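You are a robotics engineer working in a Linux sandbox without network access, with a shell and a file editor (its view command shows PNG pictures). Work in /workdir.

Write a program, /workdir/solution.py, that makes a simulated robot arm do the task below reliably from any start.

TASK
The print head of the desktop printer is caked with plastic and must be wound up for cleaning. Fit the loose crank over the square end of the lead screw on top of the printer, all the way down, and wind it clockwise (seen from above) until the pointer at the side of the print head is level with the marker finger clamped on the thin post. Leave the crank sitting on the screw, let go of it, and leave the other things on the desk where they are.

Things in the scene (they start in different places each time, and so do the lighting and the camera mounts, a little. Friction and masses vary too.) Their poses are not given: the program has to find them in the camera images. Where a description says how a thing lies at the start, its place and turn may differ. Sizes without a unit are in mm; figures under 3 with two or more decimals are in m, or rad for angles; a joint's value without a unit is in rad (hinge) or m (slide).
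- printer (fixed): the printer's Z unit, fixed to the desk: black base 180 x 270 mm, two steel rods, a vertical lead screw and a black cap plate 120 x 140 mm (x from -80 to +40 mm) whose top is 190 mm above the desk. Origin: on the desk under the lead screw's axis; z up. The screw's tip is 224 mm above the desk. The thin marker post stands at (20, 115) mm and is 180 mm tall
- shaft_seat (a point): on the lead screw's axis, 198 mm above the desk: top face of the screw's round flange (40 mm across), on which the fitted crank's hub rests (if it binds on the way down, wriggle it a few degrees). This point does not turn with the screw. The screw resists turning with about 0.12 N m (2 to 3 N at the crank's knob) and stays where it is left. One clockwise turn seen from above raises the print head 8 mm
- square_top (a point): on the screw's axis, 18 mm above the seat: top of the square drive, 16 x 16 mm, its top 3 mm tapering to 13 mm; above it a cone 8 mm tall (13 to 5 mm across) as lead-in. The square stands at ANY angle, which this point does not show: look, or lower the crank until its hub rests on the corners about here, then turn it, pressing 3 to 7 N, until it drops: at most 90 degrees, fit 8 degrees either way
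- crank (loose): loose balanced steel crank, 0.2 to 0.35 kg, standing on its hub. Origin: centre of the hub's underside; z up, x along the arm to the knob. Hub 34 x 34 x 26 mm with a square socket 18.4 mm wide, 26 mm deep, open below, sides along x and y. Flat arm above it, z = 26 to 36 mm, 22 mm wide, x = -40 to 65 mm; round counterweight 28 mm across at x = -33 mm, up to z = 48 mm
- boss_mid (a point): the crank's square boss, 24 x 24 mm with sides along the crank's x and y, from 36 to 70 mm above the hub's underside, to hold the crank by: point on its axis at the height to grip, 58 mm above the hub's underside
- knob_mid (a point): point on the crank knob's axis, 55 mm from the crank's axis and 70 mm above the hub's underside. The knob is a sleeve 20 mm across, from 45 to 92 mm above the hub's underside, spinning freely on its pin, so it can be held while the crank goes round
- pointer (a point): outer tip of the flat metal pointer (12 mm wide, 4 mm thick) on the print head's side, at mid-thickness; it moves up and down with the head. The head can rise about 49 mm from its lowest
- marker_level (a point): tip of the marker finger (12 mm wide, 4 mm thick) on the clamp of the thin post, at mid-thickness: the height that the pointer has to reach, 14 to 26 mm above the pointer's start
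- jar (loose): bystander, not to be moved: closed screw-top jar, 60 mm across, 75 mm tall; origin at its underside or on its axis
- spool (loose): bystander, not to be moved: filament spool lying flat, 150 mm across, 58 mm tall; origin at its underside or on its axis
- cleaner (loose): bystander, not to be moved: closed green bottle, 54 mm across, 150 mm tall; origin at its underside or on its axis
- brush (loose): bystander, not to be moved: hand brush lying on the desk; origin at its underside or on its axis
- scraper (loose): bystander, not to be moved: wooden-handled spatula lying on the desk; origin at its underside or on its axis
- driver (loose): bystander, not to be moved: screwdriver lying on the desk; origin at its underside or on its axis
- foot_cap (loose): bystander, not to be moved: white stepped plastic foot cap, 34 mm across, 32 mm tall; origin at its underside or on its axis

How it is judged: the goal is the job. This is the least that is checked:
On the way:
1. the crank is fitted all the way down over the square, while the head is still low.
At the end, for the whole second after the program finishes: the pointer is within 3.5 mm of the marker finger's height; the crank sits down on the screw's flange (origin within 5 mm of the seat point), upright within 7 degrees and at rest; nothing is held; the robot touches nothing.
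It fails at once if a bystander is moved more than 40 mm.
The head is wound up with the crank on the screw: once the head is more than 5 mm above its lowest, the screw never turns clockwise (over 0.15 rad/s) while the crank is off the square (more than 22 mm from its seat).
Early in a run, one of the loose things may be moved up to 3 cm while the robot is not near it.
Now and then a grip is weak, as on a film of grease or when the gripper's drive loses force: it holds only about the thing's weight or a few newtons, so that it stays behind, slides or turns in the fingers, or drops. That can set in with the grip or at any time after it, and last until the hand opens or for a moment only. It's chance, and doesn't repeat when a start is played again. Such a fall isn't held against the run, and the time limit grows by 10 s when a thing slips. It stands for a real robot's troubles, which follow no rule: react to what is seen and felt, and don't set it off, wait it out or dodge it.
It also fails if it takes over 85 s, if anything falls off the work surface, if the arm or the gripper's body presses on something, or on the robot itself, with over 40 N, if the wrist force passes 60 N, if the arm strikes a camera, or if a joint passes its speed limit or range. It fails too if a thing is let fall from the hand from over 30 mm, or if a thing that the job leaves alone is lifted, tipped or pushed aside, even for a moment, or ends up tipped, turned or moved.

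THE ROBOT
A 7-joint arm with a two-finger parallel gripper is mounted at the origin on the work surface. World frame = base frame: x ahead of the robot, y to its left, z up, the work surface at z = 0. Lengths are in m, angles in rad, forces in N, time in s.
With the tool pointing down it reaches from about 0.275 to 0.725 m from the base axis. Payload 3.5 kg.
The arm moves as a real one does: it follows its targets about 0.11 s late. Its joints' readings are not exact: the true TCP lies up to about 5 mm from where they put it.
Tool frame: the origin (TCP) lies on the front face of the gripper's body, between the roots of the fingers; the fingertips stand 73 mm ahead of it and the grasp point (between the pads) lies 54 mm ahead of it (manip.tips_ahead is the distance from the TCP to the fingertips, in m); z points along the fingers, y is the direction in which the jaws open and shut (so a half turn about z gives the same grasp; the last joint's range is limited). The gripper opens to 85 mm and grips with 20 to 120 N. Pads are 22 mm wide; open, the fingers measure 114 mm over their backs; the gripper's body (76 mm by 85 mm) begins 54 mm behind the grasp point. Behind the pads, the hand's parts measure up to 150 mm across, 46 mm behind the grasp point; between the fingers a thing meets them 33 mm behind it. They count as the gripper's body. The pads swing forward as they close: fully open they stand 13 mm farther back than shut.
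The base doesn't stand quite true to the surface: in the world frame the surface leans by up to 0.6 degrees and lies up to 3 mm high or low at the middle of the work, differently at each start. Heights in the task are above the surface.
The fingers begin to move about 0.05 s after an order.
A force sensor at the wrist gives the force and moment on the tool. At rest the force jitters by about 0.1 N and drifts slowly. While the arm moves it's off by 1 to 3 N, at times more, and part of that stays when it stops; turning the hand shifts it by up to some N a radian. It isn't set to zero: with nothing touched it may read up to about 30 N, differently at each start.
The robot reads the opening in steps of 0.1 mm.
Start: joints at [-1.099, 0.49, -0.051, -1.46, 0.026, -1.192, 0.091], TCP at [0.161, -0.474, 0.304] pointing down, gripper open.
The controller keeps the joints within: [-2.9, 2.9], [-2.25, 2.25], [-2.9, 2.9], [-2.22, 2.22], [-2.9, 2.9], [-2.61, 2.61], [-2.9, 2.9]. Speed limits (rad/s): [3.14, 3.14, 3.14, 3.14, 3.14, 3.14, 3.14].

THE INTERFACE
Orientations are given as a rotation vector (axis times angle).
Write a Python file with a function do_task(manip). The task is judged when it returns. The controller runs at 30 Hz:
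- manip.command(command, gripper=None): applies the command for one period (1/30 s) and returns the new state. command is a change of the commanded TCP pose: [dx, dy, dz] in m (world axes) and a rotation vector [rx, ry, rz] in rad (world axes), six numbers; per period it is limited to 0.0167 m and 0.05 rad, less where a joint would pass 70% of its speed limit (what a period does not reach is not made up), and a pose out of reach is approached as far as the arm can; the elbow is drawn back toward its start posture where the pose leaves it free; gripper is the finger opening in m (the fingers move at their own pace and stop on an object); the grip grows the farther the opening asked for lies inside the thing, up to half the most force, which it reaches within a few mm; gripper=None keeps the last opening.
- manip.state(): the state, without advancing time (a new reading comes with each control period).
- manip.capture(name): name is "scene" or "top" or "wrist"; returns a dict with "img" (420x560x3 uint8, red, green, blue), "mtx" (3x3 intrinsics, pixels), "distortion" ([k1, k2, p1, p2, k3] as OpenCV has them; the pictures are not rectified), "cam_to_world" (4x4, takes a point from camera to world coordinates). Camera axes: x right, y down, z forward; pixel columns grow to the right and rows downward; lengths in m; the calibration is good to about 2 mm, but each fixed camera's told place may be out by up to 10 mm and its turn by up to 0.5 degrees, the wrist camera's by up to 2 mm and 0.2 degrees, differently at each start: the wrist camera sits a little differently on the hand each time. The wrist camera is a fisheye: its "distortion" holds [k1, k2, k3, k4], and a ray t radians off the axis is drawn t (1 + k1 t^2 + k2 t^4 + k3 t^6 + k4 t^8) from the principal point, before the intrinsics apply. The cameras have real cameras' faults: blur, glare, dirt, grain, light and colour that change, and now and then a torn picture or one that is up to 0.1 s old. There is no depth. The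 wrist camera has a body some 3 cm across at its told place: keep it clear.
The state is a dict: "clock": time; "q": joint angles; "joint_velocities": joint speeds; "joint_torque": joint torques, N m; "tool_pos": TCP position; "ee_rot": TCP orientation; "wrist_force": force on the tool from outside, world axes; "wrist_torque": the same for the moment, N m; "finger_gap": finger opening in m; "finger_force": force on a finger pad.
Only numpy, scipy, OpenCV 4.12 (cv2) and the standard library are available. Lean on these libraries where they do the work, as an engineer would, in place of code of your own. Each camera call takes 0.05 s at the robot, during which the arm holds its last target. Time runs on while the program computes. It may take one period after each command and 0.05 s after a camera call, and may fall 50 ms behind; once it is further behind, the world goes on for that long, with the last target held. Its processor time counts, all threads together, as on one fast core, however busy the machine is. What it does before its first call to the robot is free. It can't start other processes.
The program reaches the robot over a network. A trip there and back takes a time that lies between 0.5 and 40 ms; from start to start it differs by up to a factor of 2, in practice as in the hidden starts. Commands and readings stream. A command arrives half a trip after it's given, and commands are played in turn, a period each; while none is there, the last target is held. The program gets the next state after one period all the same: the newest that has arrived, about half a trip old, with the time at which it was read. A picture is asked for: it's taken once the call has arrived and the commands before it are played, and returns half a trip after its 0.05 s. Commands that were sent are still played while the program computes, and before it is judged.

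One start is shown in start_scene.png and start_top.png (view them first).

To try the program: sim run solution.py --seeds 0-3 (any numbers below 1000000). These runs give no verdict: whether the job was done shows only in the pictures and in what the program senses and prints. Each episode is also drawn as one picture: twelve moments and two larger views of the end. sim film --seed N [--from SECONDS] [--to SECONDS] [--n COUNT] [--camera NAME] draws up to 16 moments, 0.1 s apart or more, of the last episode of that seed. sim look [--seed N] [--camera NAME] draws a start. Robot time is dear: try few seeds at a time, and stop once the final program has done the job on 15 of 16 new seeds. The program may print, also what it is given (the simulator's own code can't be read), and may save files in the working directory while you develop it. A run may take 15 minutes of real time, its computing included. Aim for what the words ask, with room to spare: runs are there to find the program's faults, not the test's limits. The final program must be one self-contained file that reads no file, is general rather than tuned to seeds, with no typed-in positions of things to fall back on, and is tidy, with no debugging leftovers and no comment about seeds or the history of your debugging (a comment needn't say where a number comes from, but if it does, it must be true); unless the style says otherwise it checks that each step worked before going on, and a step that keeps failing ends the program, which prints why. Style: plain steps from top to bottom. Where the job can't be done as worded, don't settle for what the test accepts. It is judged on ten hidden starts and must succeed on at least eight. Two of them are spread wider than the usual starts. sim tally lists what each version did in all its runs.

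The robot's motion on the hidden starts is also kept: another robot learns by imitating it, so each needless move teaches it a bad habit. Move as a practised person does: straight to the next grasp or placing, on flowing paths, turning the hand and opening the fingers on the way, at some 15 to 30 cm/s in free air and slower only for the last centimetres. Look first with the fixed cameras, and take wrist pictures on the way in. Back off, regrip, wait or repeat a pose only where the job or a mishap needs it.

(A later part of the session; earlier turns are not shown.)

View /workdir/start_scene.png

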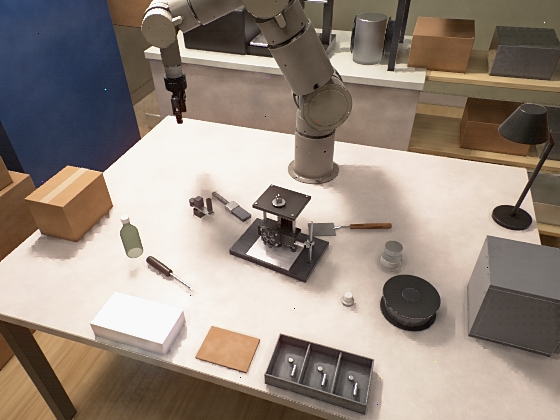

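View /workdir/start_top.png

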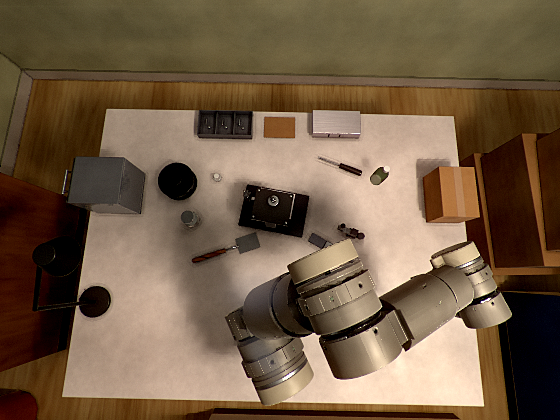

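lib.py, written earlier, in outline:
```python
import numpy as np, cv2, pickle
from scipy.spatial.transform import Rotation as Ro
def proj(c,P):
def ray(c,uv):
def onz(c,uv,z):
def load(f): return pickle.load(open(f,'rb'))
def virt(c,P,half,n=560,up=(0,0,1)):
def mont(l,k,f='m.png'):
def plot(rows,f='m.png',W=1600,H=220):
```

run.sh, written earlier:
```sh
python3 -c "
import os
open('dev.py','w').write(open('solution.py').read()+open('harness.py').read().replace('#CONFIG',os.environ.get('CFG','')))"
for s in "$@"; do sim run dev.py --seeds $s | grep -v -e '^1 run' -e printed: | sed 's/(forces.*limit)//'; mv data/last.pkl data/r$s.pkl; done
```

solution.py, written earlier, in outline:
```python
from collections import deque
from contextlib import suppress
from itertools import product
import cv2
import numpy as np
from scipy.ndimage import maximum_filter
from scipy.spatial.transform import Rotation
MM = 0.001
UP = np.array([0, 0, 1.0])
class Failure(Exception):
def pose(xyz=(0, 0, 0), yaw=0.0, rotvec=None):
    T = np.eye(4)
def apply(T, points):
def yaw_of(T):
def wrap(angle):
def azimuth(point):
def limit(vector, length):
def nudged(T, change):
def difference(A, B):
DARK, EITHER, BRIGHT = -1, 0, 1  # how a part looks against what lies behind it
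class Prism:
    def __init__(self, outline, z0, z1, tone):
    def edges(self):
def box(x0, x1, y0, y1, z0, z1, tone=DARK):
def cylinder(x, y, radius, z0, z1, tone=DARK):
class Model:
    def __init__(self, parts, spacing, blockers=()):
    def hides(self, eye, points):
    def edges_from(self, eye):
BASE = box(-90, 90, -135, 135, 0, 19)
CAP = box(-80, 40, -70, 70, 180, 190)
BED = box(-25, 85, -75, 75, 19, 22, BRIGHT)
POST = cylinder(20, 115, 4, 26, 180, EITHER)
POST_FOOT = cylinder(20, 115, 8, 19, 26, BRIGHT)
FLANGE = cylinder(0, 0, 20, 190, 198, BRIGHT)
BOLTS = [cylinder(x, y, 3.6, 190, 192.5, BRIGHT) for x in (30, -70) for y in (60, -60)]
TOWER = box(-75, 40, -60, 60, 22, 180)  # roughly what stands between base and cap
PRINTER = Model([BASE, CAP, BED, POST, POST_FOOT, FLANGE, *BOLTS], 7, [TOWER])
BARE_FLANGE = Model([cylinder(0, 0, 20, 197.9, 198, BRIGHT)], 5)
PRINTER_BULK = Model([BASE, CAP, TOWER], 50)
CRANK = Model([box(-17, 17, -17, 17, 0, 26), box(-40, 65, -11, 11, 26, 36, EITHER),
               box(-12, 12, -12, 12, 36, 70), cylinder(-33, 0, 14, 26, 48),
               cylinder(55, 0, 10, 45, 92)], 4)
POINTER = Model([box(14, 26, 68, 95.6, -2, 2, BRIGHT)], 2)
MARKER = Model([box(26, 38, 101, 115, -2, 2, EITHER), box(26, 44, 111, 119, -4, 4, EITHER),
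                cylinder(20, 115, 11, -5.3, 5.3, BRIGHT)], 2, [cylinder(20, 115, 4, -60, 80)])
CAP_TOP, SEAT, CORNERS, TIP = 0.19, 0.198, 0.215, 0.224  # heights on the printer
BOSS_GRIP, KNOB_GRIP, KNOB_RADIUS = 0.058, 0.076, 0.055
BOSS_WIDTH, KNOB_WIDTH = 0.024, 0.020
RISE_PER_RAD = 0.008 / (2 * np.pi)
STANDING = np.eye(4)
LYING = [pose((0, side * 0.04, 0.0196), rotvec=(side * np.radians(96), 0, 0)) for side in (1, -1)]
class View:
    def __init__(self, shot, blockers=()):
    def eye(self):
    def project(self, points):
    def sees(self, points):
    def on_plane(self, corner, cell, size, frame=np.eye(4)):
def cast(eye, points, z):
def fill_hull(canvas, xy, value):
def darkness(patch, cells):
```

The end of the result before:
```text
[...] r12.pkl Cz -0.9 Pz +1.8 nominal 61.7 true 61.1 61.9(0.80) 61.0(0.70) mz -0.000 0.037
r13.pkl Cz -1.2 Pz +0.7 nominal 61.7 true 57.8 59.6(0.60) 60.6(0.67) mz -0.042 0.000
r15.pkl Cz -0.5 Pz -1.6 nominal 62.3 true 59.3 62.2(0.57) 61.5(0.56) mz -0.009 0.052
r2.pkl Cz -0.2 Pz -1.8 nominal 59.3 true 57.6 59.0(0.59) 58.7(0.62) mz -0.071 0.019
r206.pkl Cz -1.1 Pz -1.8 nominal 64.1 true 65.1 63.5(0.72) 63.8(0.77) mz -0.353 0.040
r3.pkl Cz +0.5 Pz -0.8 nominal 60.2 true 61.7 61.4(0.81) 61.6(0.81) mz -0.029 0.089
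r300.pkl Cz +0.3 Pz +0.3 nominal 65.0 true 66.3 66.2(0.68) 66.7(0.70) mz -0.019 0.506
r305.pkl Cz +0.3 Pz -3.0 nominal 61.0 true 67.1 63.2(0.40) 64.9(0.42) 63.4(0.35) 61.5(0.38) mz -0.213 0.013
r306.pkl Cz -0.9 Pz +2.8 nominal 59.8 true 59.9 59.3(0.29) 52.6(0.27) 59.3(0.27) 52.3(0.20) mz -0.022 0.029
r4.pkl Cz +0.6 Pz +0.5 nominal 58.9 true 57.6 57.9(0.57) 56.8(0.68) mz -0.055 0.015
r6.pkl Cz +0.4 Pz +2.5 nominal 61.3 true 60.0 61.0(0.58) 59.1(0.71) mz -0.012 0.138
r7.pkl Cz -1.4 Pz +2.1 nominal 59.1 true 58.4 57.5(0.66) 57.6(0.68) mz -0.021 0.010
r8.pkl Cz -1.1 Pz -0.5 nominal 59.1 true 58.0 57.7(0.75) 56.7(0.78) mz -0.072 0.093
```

```bash
cd /workdir && cat > t4.py <<'E'
from lib import *
from solution import *
import sys
P=[]
for s in sys.argv[1:]:
    d=load(f'data/r{s}.pkl');M=d['marks'];nm=[m[0] for m in M];i=nm.index('work_onto_square')
    L=d['log'][M[i][2]:M[i+1][2]];g=lambda k:np.array([l[0][k] for l in L]);t=g('clock')
    z=g('tool_pos')[:,2];z=(z-z[-1])*1e3;yaw=np.unwrap([yaw_of(pose(rotvec=r)) for r in g('ee_rot')]);F=g('wrist_force')-g('wrist_force')[0];T=g('wrist_torque')-g('wrist_torque')[0]
    P.append((f'{s} z,Fz,turn*10,Mz*40,side',t,np.c_[z,F[:,2],(yaw[0]-yaw)*10,T[:,2]*40,np.hypot(T[:,0],T[:,1])/.25]))
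plot(P,'m2.png',1500,260)
E
python3 t4.py 300 112 109 101 206 305; grep -n "def plot" -A18 lib.py
```

View /workdir/m2.png

```text
28:def plot(rows,f='m.png',W=1600,H=220):
29-    ims=[]
30-    for name,t,Y in rows:
31-        Y=np.array(Y,float).reshape(len(t),-1);t=np.array(t);im=np.full((H,W,3),255,np.uint8);lo,hi=np.nanmin(Y),np.nanmax(Y)+1e-9
32-        for s in np.arange(np.ceil(t[0]),t[-1]):
33-            x=int((s-t[0])/(t[-1]-t[0])*W);cv2.line(im,(x,0),(x,H),(225,)*3);cv2.putText(im,f'{s:.0f}',(x,H-4),0,.4,(0,0,0))
34-        if lo<0<hi: y=int(H-10+lo/(hi-lo)*(H-30));cv2.line(im,(0,y),(W,y),(200,)*3)
35-        for y,c in zip(Y.T,[(0,0,255),(0,160,0),(255,0,0),(0,0,0),(0,160,200),(200,0,200),(200,200,0)]):
36-            cv2.polylines(im,[np.c_[(t-t[0])/(t[-1]-t[0])*W,H-10-(y-lo)/(hi-lo)*(H-30)].astype(np.int32)],False,c,1,16)
37-        cv2.putText(im,f'{name} [{lo:.4g},{hi:.4g}]',(5,14),0,.5,(0,0,0));im[-1]=0;ims.append(im)
38-    cv2.imwrite(f,np.vstack(ims))
39-def overlay(c,items,centre,w,n=380,gam=.7):
40-    import solution as S
41-    v=S.View(c) if isinstance(c,dict) else c
42-    u0=v.project(centre)[0];sc=n/2/w
43-    im=cv2.warpAffine(v.gray,np.array([[sc,0,n/2-sc*u0[0]],[0,sc,n/2-sc*u0[1]]]),(n,n),flags=cv2.INTER_CUBIC)
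44-    im=cv2.cvtColor((255*np.clip(im/255.,0,1)**gam).astype(np.uint8),cv2.COLOR_GRAY2BGR)
45-    for (m,T),col in zip(items,[(0,0,255),(0,255,0),(255,100,0)]):
46-        p=S.apply(T,m.edges_from(S.apply(np.linalg.inv(T),v.eye))[0]);p=p[v.sees(p)]
```

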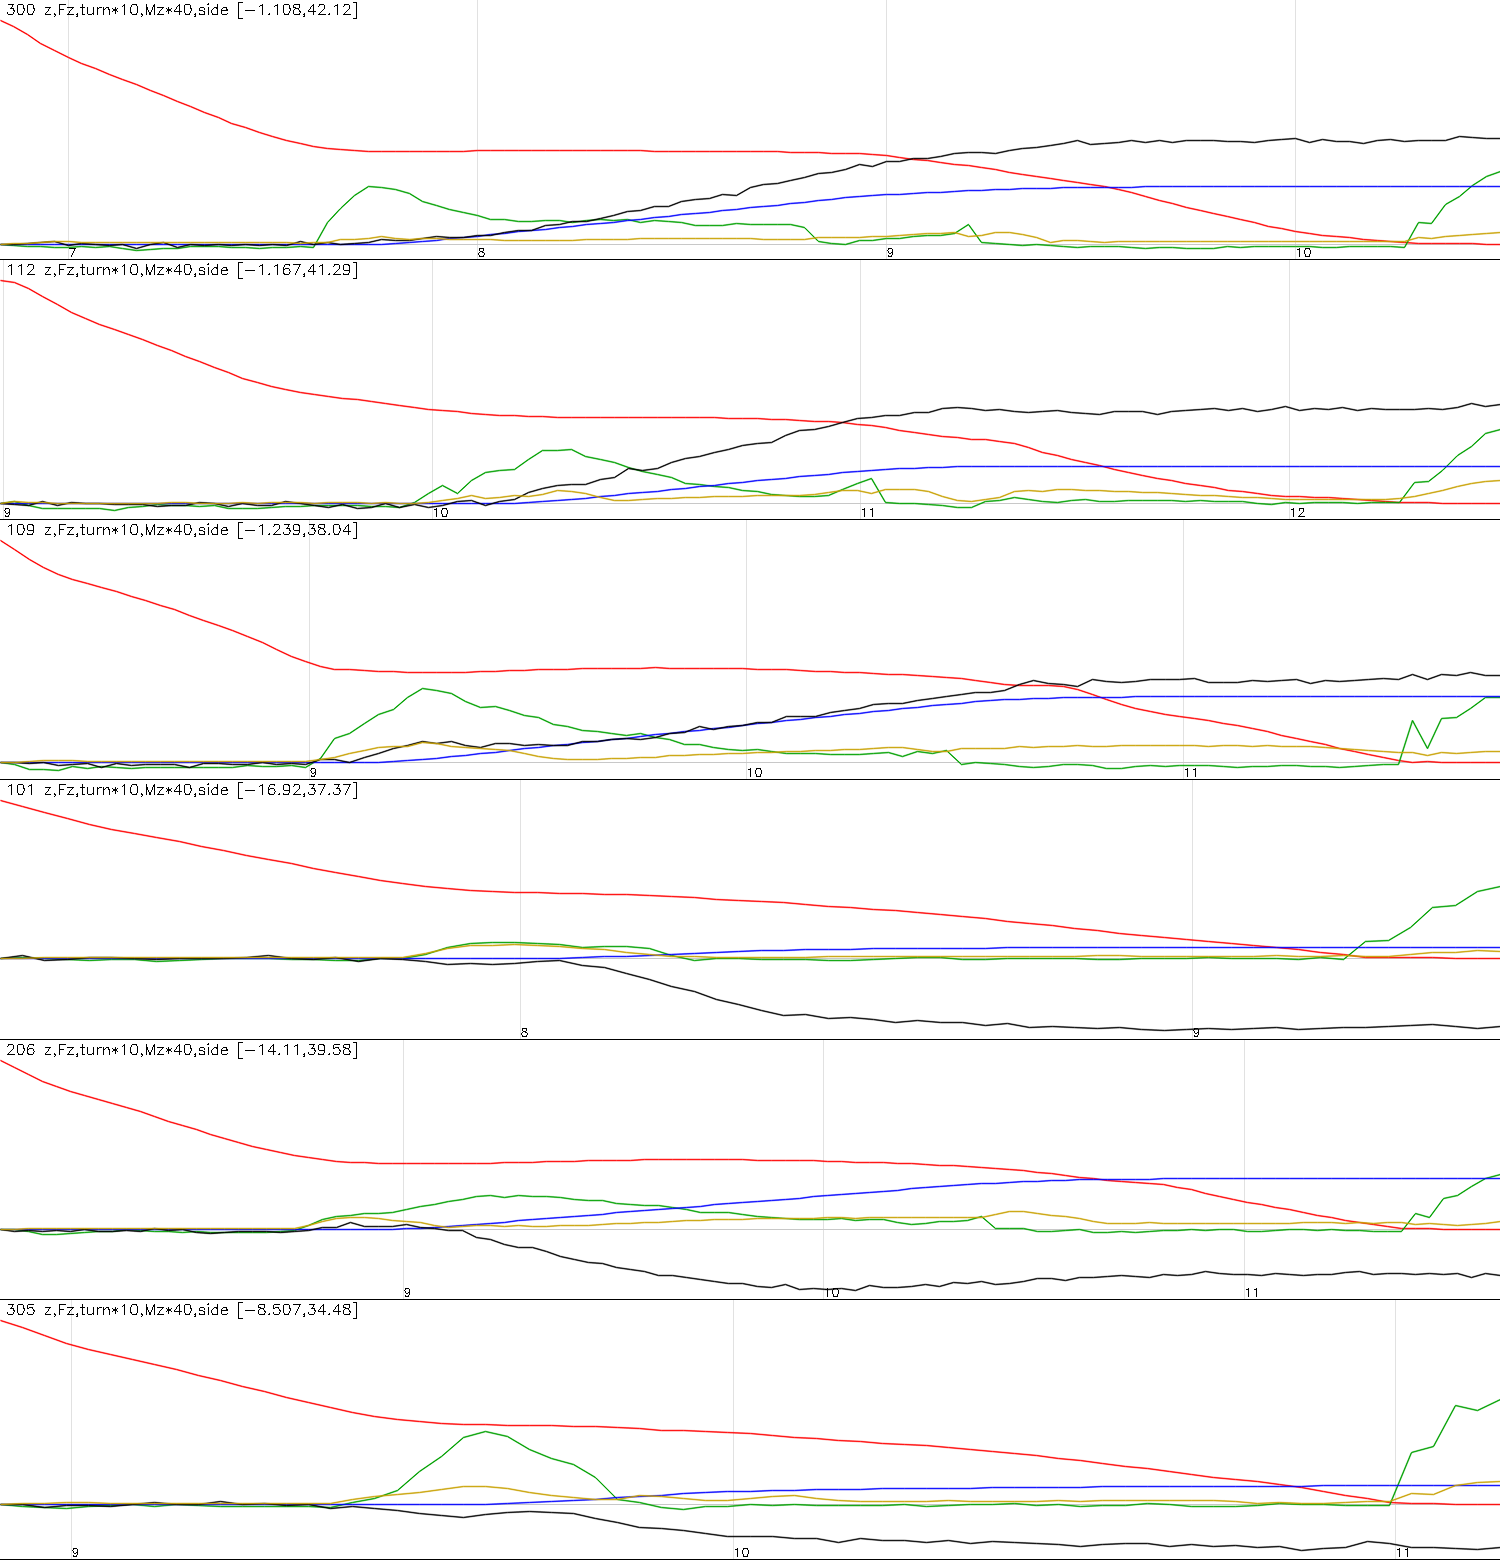

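```bash
cd /workdir && for i in 1 2 3 4; do CFG="
TRUTH=False
def wind_up(a,p,c): return 0
" bash run.sh 300 | grep -v drawn; cp data/r300.pkl data/r300_$i.pkl; done
python3 -c "
import cv2,numpy as np
im=cv2.imread('pics/film_87_300.png')
t=[cv2.resize(im[225*(k//4)+40:225*(k//4)+150,300*(k%4)+105:300*(k%4)+185],None,fx=4,fy=4,interpolation=cv2.INTER_CUBIC) for k in range(2,10)]
cv2.imwrite('m3.png',(255*(np.vstack([np.hstack(t[:4]),np.hstack(t[4:])])/255)**.6).astype('uint8'))"
```

View /workdir/m3.png

```text
seed 300: ran (12.97 s, 0.48 s of it while the program computed)
  peaks : {'wrist_N': 15.13, 'joint_speed': 0.4}
    done: the head is wound up by 0.0 mm
    survey@0.0 fit_crank@0.0 pick_from@0.0 carry_to_@3.3 work_onto@6.8 let_go_an@10.8 wind_up@11.4 end@11.4
    shares c0.57 c0.66 c0.65 p0.71 c0.69 p0.75 p0.77 c0.68 gaps None bare [0.19]
    printer [ 0.4999 -0.0155 -0.0001] -0.21 felt [ -0.3782  -3.8991 198.2591] held [ 0.9999 -0.004   0.015  -0.0038  0.0017  0.0654]
seed 300: ran (12.92 s, 0.43 s of it while the program computed)
  peaks : {'wrist_N': 15.13, 'joint_speed': 0.4}
    done: the head is wound up by 0.0 mm
    survey@0.0 fit_crank@0.0 pick_from@0.0 carry_to_@3.3 work_onto@6.8 let_go_an@10.8 wind_up@11.4 end@11.4
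    shares c0.57 c0.66 c0.65 p0.71 c0.69 p0.75 p0.77 c0.68 gaps None bare [0.19]
    printer [ 0.4999 -0.0155 -0.0001] -0.21 felt [ -0.3782  -3.8991 198.2591] held [ 0.9999 -0.004   0.015  -0.0038  0.0017  0.0654]
seed 300: ran (12.37 s, 0.41 s of it while the program computed)
  peaks : {'wrist_N': 12.29, 'joint_speed': 0.4}
    done: the head is wound up by 0.0 mm
    survey@0.0 fit_crank@0.0 pick_from@0.0 carry_to_@3.3 work_onto@6.8 let_go_an@10.3 wind_up@10.9 end@10.9
    shares c0.48 c0.69 c0.69 p0.70 c0.70 p0.76 p0.76 c0.63 gaps None bare [0.33]
    printer [ 0.5    -0.0155  0.0002] -0.21 felt [  1.2554  -2.4898 198.231 ] held [ 0.9999 -0.0081  0.0088 -0.0026  0.0019  0.0663]
seed 300: ran (12.37 s, 0.41 s of it while the program computed)
  peaks : {'wrist_N': 12.29, 'joint_speed': 0.4}
    done: the head is wound up by 0.0 mm
    survey@0.0 fit_crank@0.0 pick_from@0.0 carry_to_@3.3 work_onto@6.8 let_go_an@10.3 wind_up@10.9 end@10.9
    shares c0.48 c0.69 c0.69 p0.70 c0.70 p0.76 p0.76 c0.63 gaps None bare [0.33]
    printer [ 0.5    -0.0155  0.0002] -0.21 felt [  1.2554  -2.4898 198.231 ] held [ 0.9999 -0.0081  0.0088 -0.0026  0.0019  0.0663]
```

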